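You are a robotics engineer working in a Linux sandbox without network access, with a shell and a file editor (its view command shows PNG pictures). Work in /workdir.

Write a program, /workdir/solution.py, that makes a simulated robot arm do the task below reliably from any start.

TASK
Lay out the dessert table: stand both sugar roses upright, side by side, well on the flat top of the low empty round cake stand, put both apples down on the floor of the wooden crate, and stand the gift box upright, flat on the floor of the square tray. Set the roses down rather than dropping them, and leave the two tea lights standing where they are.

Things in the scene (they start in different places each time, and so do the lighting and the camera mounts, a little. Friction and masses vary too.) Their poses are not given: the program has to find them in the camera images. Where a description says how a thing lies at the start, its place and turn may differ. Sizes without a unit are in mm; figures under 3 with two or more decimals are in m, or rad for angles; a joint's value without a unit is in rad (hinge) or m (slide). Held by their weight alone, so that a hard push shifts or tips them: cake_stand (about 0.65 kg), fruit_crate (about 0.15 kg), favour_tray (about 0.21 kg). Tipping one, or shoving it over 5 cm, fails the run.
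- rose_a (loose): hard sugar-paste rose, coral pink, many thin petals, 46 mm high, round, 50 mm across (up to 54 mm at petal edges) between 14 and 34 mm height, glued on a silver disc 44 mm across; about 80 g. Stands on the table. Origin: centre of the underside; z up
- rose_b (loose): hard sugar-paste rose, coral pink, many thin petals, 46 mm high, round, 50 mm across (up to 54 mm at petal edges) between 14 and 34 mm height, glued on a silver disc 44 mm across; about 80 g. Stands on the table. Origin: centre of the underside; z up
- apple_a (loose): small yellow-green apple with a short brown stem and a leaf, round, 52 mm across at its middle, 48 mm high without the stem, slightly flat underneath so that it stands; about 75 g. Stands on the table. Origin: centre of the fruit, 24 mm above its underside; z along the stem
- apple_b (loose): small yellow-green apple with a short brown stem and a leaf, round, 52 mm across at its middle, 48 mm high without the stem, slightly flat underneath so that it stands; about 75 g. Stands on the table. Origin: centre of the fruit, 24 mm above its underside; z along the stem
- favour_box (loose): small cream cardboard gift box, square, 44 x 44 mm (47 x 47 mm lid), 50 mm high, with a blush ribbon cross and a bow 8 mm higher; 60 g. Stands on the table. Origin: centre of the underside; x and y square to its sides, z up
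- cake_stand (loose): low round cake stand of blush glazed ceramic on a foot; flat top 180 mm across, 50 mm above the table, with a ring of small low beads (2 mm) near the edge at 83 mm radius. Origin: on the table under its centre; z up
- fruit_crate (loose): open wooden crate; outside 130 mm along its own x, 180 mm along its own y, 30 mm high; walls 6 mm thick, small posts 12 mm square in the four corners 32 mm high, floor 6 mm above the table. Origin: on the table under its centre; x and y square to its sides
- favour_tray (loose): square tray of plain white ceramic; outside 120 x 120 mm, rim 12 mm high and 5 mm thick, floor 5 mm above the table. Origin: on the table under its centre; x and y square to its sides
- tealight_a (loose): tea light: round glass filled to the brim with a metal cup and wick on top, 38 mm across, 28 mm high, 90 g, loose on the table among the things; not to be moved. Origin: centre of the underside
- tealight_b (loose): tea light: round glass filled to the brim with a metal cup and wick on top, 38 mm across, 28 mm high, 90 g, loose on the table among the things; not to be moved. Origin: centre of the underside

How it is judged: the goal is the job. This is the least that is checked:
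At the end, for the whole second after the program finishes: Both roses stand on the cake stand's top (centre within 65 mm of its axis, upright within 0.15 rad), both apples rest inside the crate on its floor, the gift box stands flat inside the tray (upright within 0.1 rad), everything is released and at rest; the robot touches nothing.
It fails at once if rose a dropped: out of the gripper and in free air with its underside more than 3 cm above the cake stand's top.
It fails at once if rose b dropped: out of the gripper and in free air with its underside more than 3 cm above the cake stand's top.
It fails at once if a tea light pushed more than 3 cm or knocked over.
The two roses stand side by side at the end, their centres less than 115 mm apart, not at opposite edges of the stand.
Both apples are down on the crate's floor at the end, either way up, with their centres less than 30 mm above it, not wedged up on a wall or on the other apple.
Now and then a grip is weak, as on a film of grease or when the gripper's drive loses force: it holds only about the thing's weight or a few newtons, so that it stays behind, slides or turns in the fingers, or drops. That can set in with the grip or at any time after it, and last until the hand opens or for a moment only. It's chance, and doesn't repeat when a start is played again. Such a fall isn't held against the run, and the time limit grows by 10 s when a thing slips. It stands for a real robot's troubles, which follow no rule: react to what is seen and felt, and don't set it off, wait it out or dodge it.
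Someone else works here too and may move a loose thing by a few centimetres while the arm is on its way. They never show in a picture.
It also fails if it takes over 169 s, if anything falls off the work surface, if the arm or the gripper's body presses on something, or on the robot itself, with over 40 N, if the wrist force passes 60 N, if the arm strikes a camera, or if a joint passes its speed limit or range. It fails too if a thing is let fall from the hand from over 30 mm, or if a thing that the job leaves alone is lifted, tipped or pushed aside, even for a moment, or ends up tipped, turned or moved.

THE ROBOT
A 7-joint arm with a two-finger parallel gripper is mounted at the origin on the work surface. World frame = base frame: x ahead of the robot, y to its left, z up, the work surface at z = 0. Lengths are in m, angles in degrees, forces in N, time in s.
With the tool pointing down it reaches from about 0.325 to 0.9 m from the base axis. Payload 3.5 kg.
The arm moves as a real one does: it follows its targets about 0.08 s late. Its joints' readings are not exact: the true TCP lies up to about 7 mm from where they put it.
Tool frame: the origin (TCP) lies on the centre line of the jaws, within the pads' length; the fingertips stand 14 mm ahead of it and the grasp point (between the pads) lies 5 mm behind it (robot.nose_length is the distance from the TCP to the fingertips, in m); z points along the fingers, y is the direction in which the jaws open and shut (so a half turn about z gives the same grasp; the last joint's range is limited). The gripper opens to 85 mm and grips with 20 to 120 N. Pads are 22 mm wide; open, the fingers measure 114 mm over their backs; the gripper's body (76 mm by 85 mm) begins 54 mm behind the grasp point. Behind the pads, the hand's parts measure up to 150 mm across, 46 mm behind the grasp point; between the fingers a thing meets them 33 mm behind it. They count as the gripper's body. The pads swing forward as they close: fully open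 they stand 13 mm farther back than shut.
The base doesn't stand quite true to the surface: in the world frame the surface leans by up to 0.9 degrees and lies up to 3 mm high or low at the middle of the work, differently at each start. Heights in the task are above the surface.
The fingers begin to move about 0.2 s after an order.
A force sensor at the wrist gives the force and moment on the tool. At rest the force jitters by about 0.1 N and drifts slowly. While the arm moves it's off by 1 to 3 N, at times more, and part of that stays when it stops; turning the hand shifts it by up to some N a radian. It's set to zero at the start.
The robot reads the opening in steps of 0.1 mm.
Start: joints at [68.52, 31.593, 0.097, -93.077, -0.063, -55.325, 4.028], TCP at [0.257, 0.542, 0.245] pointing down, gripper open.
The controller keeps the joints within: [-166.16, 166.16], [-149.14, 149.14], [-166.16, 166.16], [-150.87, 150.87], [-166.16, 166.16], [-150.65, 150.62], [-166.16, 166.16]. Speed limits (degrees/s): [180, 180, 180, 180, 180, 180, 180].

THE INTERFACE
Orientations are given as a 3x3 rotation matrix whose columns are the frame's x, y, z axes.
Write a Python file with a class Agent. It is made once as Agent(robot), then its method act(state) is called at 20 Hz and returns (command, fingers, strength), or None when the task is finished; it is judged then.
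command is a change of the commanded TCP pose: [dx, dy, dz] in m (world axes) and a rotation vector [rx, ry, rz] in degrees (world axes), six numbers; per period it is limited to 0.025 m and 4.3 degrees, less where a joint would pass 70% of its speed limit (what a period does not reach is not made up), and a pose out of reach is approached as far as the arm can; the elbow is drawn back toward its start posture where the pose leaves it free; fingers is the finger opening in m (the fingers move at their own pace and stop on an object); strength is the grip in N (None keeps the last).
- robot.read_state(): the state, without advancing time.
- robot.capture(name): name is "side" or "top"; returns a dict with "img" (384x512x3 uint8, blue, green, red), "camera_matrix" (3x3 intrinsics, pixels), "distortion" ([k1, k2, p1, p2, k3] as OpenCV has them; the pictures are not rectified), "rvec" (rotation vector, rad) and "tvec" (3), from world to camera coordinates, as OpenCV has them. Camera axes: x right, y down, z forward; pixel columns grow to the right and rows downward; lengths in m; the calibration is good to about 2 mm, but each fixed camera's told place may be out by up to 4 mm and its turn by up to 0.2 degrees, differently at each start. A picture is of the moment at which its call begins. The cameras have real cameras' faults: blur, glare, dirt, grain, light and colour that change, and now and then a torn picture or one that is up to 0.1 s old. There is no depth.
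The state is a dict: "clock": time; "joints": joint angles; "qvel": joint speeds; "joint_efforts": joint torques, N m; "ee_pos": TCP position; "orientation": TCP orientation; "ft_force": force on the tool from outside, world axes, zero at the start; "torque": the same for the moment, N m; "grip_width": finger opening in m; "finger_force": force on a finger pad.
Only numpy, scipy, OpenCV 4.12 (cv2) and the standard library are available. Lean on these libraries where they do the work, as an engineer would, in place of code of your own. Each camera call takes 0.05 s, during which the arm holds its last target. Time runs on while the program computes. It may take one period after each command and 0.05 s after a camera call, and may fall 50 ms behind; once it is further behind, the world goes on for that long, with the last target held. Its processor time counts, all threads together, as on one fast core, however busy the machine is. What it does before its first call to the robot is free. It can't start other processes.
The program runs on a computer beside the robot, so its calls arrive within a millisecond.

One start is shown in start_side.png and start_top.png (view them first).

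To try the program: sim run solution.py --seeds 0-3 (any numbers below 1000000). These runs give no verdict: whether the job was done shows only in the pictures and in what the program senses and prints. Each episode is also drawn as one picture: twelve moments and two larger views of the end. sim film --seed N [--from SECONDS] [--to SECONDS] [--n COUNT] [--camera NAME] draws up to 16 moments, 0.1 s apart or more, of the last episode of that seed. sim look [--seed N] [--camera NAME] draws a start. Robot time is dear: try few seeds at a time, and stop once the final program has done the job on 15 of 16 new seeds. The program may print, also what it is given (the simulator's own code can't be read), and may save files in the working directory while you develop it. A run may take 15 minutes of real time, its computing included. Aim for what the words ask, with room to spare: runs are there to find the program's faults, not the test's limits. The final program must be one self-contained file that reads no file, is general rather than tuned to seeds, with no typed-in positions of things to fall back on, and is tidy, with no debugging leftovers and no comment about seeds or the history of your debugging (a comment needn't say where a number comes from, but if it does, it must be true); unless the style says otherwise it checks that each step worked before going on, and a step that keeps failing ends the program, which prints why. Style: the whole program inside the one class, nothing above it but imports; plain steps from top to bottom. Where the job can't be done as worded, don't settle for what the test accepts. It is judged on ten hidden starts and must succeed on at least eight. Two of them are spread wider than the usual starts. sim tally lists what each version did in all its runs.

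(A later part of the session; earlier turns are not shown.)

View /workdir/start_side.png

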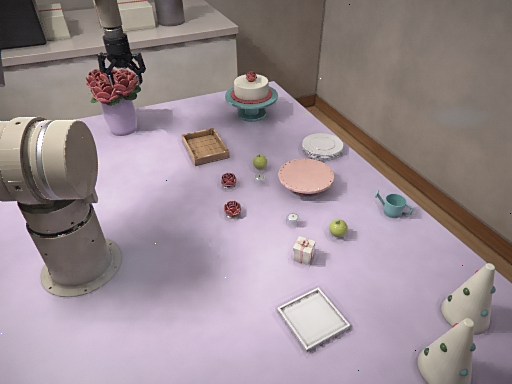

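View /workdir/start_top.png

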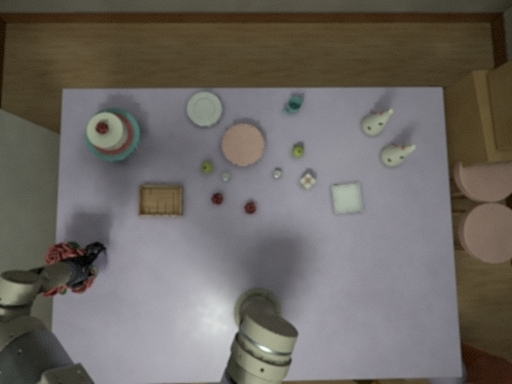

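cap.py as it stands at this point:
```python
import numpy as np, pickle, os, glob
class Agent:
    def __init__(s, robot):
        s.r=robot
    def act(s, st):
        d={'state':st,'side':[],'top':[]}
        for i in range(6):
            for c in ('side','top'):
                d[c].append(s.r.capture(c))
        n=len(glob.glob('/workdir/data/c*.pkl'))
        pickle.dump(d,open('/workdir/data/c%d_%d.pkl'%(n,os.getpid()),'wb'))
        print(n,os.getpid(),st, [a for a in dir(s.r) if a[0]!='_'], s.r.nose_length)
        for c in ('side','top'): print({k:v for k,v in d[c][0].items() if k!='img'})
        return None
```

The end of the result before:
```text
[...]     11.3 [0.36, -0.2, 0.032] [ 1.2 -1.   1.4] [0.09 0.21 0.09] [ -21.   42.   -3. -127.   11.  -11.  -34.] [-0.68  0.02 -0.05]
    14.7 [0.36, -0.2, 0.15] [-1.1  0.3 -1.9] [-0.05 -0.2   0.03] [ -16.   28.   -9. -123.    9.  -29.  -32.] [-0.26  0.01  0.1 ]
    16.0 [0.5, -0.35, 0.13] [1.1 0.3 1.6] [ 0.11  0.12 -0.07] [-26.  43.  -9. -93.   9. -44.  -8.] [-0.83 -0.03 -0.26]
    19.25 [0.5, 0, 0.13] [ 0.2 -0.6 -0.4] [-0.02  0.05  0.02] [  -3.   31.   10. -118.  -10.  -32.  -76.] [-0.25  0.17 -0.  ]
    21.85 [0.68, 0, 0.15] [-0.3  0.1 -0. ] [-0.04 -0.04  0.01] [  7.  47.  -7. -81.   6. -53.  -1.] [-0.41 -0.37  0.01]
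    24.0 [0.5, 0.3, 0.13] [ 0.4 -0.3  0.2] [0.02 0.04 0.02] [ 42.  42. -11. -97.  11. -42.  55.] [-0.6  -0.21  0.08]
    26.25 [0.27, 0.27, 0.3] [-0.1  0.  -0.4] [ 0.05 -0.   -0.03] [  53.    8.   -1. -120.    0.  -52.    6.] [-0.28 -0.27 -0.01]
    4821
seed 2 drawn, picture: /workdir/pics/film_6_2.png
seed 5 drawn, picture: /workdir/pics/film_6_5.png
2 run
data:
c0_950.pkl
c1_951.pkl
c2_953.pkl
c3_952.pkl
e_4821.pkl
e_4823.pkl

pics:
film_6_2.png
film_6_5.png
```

```bash
cd /workdir; cat > v2.py <<'E'
import numpy as np,cv2,pickle,glob
for f in ('4821','4823'):
    log,pics=pickle.load(open(f'data/e_{f}.pkl','rb'))
    pr=[s for t,s in log if t=='probe']
    for i,s in enumerate(pr):
        if any(abs(x['ft_force'][2])>2 for x in pr[i:i+3]): print(round(s['clock'],2),(s['ee_pos']*1000).round(1),s['ft_force'].round(1))
    print([(round(s['clock'],2),round(s['grip_width']*1000,1),round(s['finger_force'],1)) for t,s in log if 2.9<s['clock']<4.4])
    F=np.array([s['ft_force'] for t,s in log if t=='m' and s['ee_pos'][2]>.035]);print(F.std(0),abs(F).max(0))
    if f=='4821':
        for t,s in log:
            if 19.2<s['clock']<20.3: print(round(s['clock'],2),s['ee_pos'].round(3),s['ft_force'].round(2))
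    im=[np.vstack([p[c][0]['img'] for c in ('side','top')]) for s,p in pics]
    cv2.imwrite(f'e{f}.png',np.vstack([np.hstack(im[:4]),np.hstack(im[4:]+[im[0]*0])]))
E
python3 v2.py
```

View /workdir/e4823.png

View /workdir/pics/film_6_2.png

```text
6.85 [360.  199.3  16.6] [-0.1 -0.4  0.3]
6.9 [360.  199.3  16.1] [-0.4 -0.2  0.1]
6.95 [360.  199.3  15.8] [-2.2  0.9 14.1]
7.0 [360.  199.3  15.7] [-2.7  1.3 21.4]
7.05 [360.  199.3  15.7] [-2.9  1.4 19.5]
7.1 [360.  199.3  15.7] [-3.3  1.7 22.1]
7.15 [360.  199.3  15.7] [-3.5  2.  24.2]
7.2 [360.  199.3  15.7] [-3.3  1.6 24.8]
7.25 [360.  199.3  15.7] [-3.6  2.  25.1]
13.3 [ 359.8 -200.5   12.6] [-0.7  0.2  0.2]
13.35 [ 359.8 -200.5   12.1] [-0.5 -0.2 -0.5]
13.4 [ 359.8 -200.5   11.7] [ 0.2  1.1 12.6]
13.45 [ 359.8 -200.5   11.6] [-0.1  1.8 14.5]
13.5 [ 359.8 -200.5   11.6] [-0.3  2.2 18.1]
13.55 [ 359.8 -200.5   11.6] [-0.7  2.4 20.5]
13.6 [ 359.8 -200.5   11.6] [-1.1  1.8 19.4]
13.65 [ 359.8 -200.5   11.6] [-1.   2.  18.6]
13.7 [ 359.8 -200.5   11.6] [-1.3  1.5 18.8]
[(3.05, 85.0, 0.0), (3.1, 85.0, 0.0), (3.15, 85.0, 0.0), (3.2, 85.0, 0.0), (3.25, 79.5, 0.0), (3.3, 72.8, 0.0), (3.35, 65.8, 0.0), (3.4, 58.5, 0.0), (3.45, 51.2, 0.0), (3.5, 43.4, 0.0), (3.55, 35.7, 0.0), (3.6, 27.7, 0.0), (3.65, 19.7, 0.0), (3.7, 11.8, 0.0), (3.75, 4.2, 0.0), (3.8, 0.1, 0.0), (3.85, 0.0, 0.0), (3.9, 0.0, 0.0), (3.95, 0.0, 0.0), (4.0, 0.0, 0.0), (4.05, 0.0, 0.0), (4.1, 0.0, 0.0), (4.15, 0.0, 0.0), (4.2, 0.0, 0.0), (4.25, 0.0, 0.0), (4.3, 0.0, 0.0), (4.35, 0.0, 0.0)]
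[0.72811528 0.84410394 0.86090276] [3.46597101 2.7618851  2.93510126]
19.25 [ 0.5   -0.001  0.13 ] [-0.25  0.17 -0.  ]
19.5 [ 0.5  -0.    0.13] [ 0.13  0.23 -0.23]
19.55 [ 0.5   -0.001  0.13 ] [-0.3   0.12 -0.29]
19.6 [ 0.5   -0.001  0.13 ] [-0.63 -0.18 -0.22]
19.65 [ 0.502 -0.001  0.13 ] [ 0.12 -0.21 -0.32]
19.7 [ 0.504 -0.001  0.13 ] [-0.62 -0.09 -0.39]
19.75 [ 0.506 -0.001  0.13 ] [-0.98  0.3   0.1 ]
19.8 [ 0.509 -0.001  0.131] [-0.4  -0.08  0.36]
19.85 [ 0.512 -0.     0.131] [-1.13 -0.75 -0.37]
19.9 [ 0.516 -0.     0.131] [-1.9   0.69 -0.31]
19.95 [ 0.52  -0.     0.132] [ 0.22  0.37 -1.14]
20.0 [ 0.524 -0.     0.132] [-1.04 -1.4   0.21]
20.05 [ 0.529 -0.     0.133] [-0.61  0.1   0.98]
20.1 [ 0.535 -0.     0.133] [-0.37  0.2  -0.47]
20.15 [ 0.54  -0.     0.134] [ 0.38  0.01 -0.87]
20.2 [ 0.546 -0.     0.134] [ 0.22  1.43 -0.09]
20.25 [0.553 0.    0.135] [ 0.42  0.22 -0.23]
6.8 [360.  199.3  17.1] [ 0.3 -0.3  0. ]
6.85 [360.  199.3  16.6] [ 1.   0.1 -0.2]
6.9 [360.  199.3  16.4] [-1.3  0.6 11.4]
6.95 [360.  199.3  16.3] [-2.1  1.5 23.6]
7.0 [360.  199.3  16.3] [-2.1  1.9 21.7]
7.05 [360.  199.3  16.3] [-2.4  1.5 23.1]
7.1 [360.  199.3  16.3] [-2.3  2.  25.3]
7.15 [360.  199.3  16.3] [-2.6  2.2 26.2]
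7.2 [360.  199.3  16.3] [-2.7  2.3 27. ]
13.25 [ 359.8 -200.5   12.1] [ 0.3 -0.  -0.1]
13.3 [ 359.8 -200.5   11.6] [ 0.4 -0.   0. ]
13.35 [ 359.8 -200.5   11.2] [ 1.1  2.2 17. ]
13.4 [ 359.8 -200.5   11.2] [ 0.8  2.5 20.1]
13.45 [ 359.8 -200.5   11.2] [ 0.8  2.5 18.8]
13.5 [ 359.8 -200.5   11.2] [ 0.3  2.4 21.2]
13.55 [ 359.8 -200.5   11.2] [ 0.   2.4 21.3]
13.6 [ 359.8 -200.5   11.2] [-0.1  2.2 20.5]
13.65 [ 359.8 -200.5   11.2] [-0.1  1.9 20.3]
[(3.05, 85.0, 0.0), (3.1, 85.0, 0.0), (3.15, 85.0, 0.0), (3.2, 85.0, 0.0), (3.25, 79.5, 0.0), (3.3, 72.8, 0.0), (3.35, 65.8, 0.0), (3.4, 58.5, 0.0), (3.45, 51.2, 0.0), (3.5, 43.4, 0.0), (3.55, 35.7, 0.0), (3.6, 27.7, 0.0), (3.65, 19.7, 0.0), (3.7, 11.8, 0.0), (3.75, 4.2, 0.0), (3.8, 0.1, 0.0), (3.85, 0.0, 0.0), (3.9, 0.0, 0.0), (3.95, 0.0, 0.0), (4.0, 0.0, 0.0), (4.05, 0.0, 0.0), (4.1, 0.0, 0.0), (4.15, 0.0, 0.0), (4.2, 0.0, 0.0), (4.25, 0.0, 0.0), (4.3, 0.0, 0.0), (4.35, 0.0, 0.0)]
[0.83921564 0.82550475 0.96532132] [2.66410486 3.21174476 3.41643506]
```

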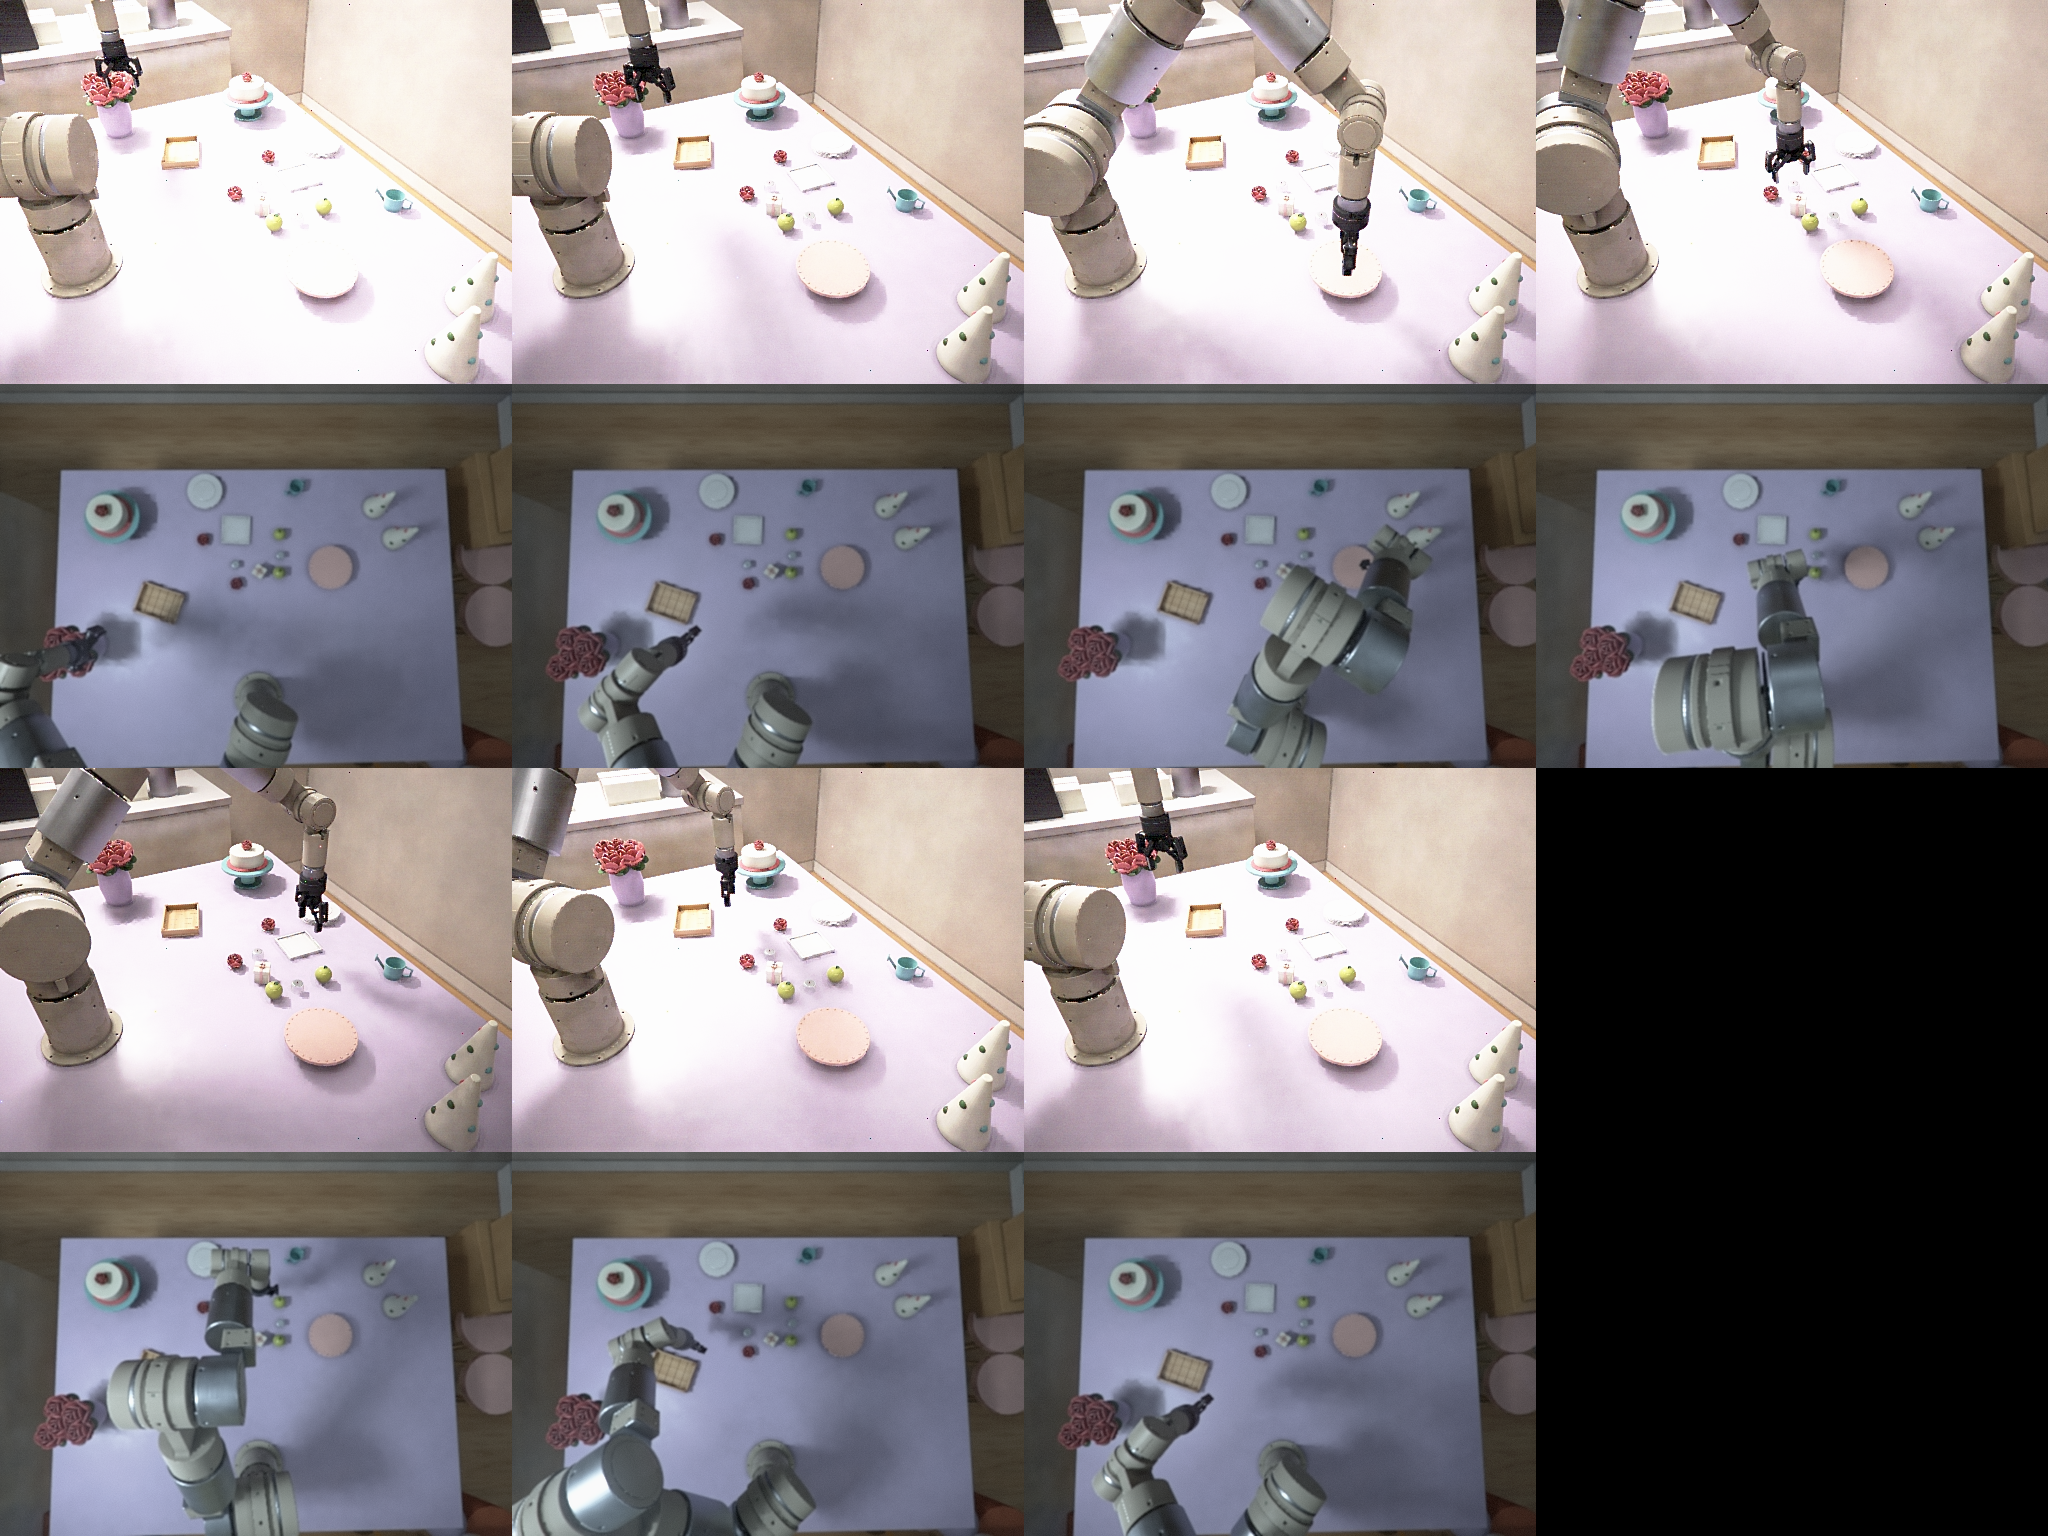

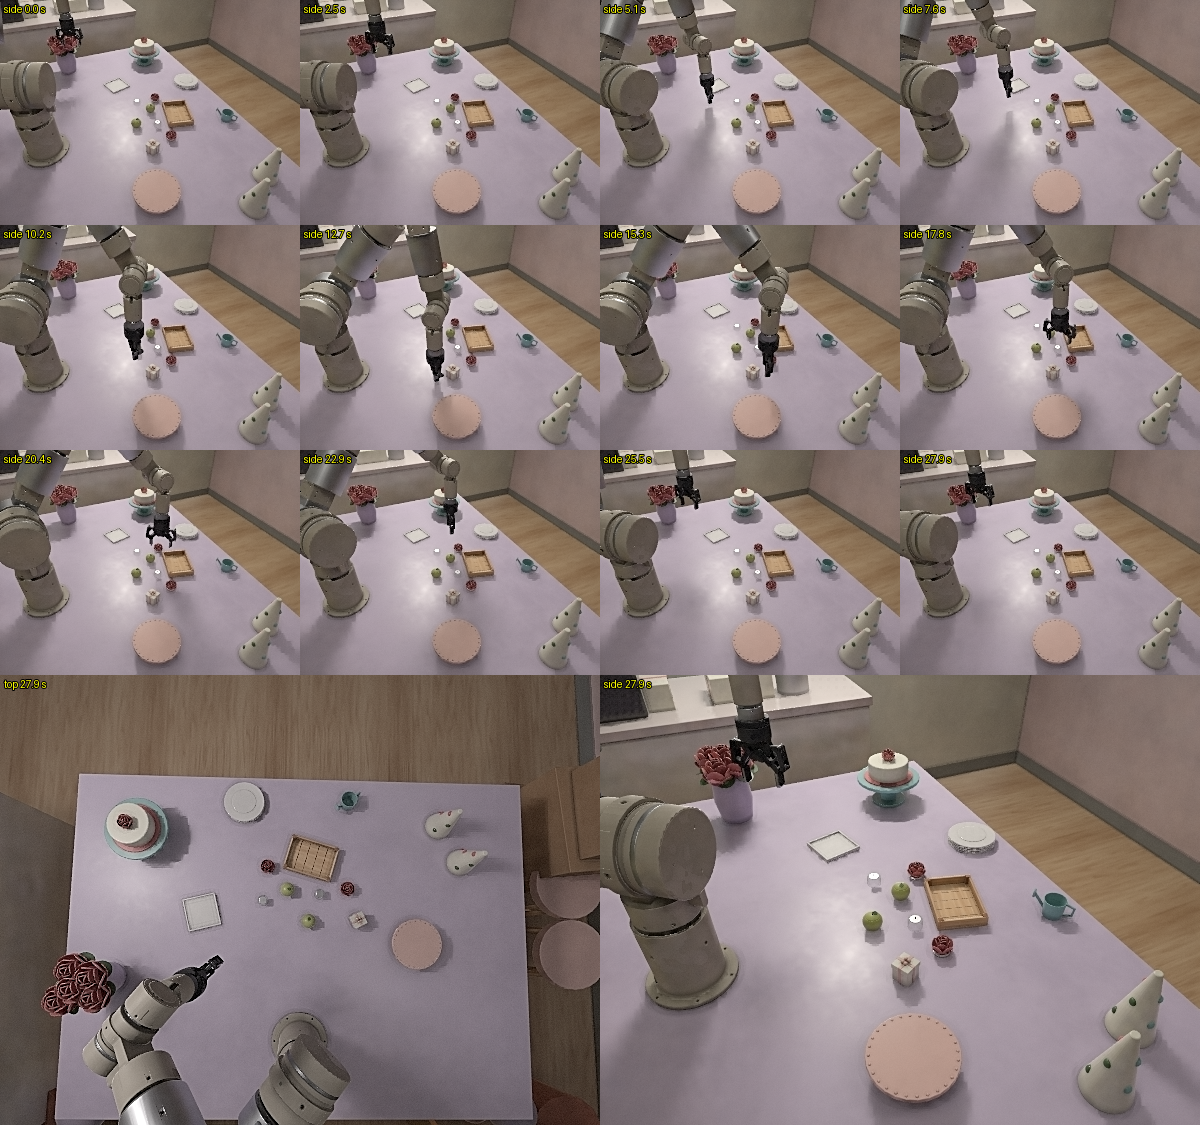

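```bash
cd /workdir; sed -i '/print(/d; /for c in (.side.,.top.): *$/{x;s/^/x/;/^xx$/{x;d};x}' cap.py; cat cap.py; sim run cap.py --seeds 4,6-15 | grep -c ran; ls data; cat > v3.py <<'E'
import numpy as np,cv2,pickle,glob
def ortho(c,img,z,res=.002):
    R=cv2.Rodrigues(c['rvec'])[0]
    H=np.c_[-R[:,1]*res,-R[:,0]*res,R@[.9,.65,z]+c['tvec']]
    m=cv2.initUndistortRectifyMap(c['camera_matrix'],c['distortion'],None,np.linalg.inv(H),(int(1.3/res),int(.65/res)),cv2.CV_32FC1)
    return cv2.remap(img,*m,cv2.INTER_LINEAR)
for cam in('top','side'):
  out=[]
  for f in sorted(glob.glob('data/c*.pkl')):
    d=pickle.load(open(f,'rb'))
    im=np.mean([c['img'] for c in d[cam]],0).astype('f4')
    L=np.log(ortho(d[cam][0],im,.025)+6)
    F=np.dstack([L[...,2]-L[...,1],L[...,0]-L[...,1],L.mean(2)])
    s=cv2.resize(F,None,fx=.2,fy=.2,interpolation=cv2.INTER_AREA)
    from scipy.ndimage import median_filter
    bg=cv2.resize(median_filter(s,(27,27,1)),F.shape[1::-1])
    F-=bg
    v=np.dstack([F[...,1]*300,F[...,2]*100,F[...,0]*300])+128
    out.append(v.clip(0,255).astype('uint8'))
  cv2.imwrite(cam+'f.png',np.vstack([np.hstack(out[i:i+3]) for i in range(0,15,3)]))
E
python3 v3.py
```

View /workdir/topf.png

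View /workdir/sidef.png

```text
import numpy as np, pickle, os, glob
class Agent:
    def __init__(s, robot):
        s.r=robot
    def act(s, st):
        d={'state':st,'side':[],'top':[]}
        for i in range(6):
            for c in ('side','top'):
                d[c].append(s.r.capture(c))
        n=len(glob.glob('/workdir/data/c*.pkl'))
        pickle.dump(d,open('/workdir/data/c%d_%d.pkl'%(n,os.getpid()),'wb'))
        return None
11
c0_950.pkl
c10_12076.pkl
c11_12079.pkl
c12_14538.pkl
c13_14541.pkl
c14_14544.pkl
c1_951.pkl
c2_953.pkl
c3_952.pkl
c4_9659.pkl
c5_9658.pkl
c6_9660.pkl
c7_9657.pkl
c8_12073.pkl
c9_12082.pkl
e_4821.pkl
e_4823.pkl
```

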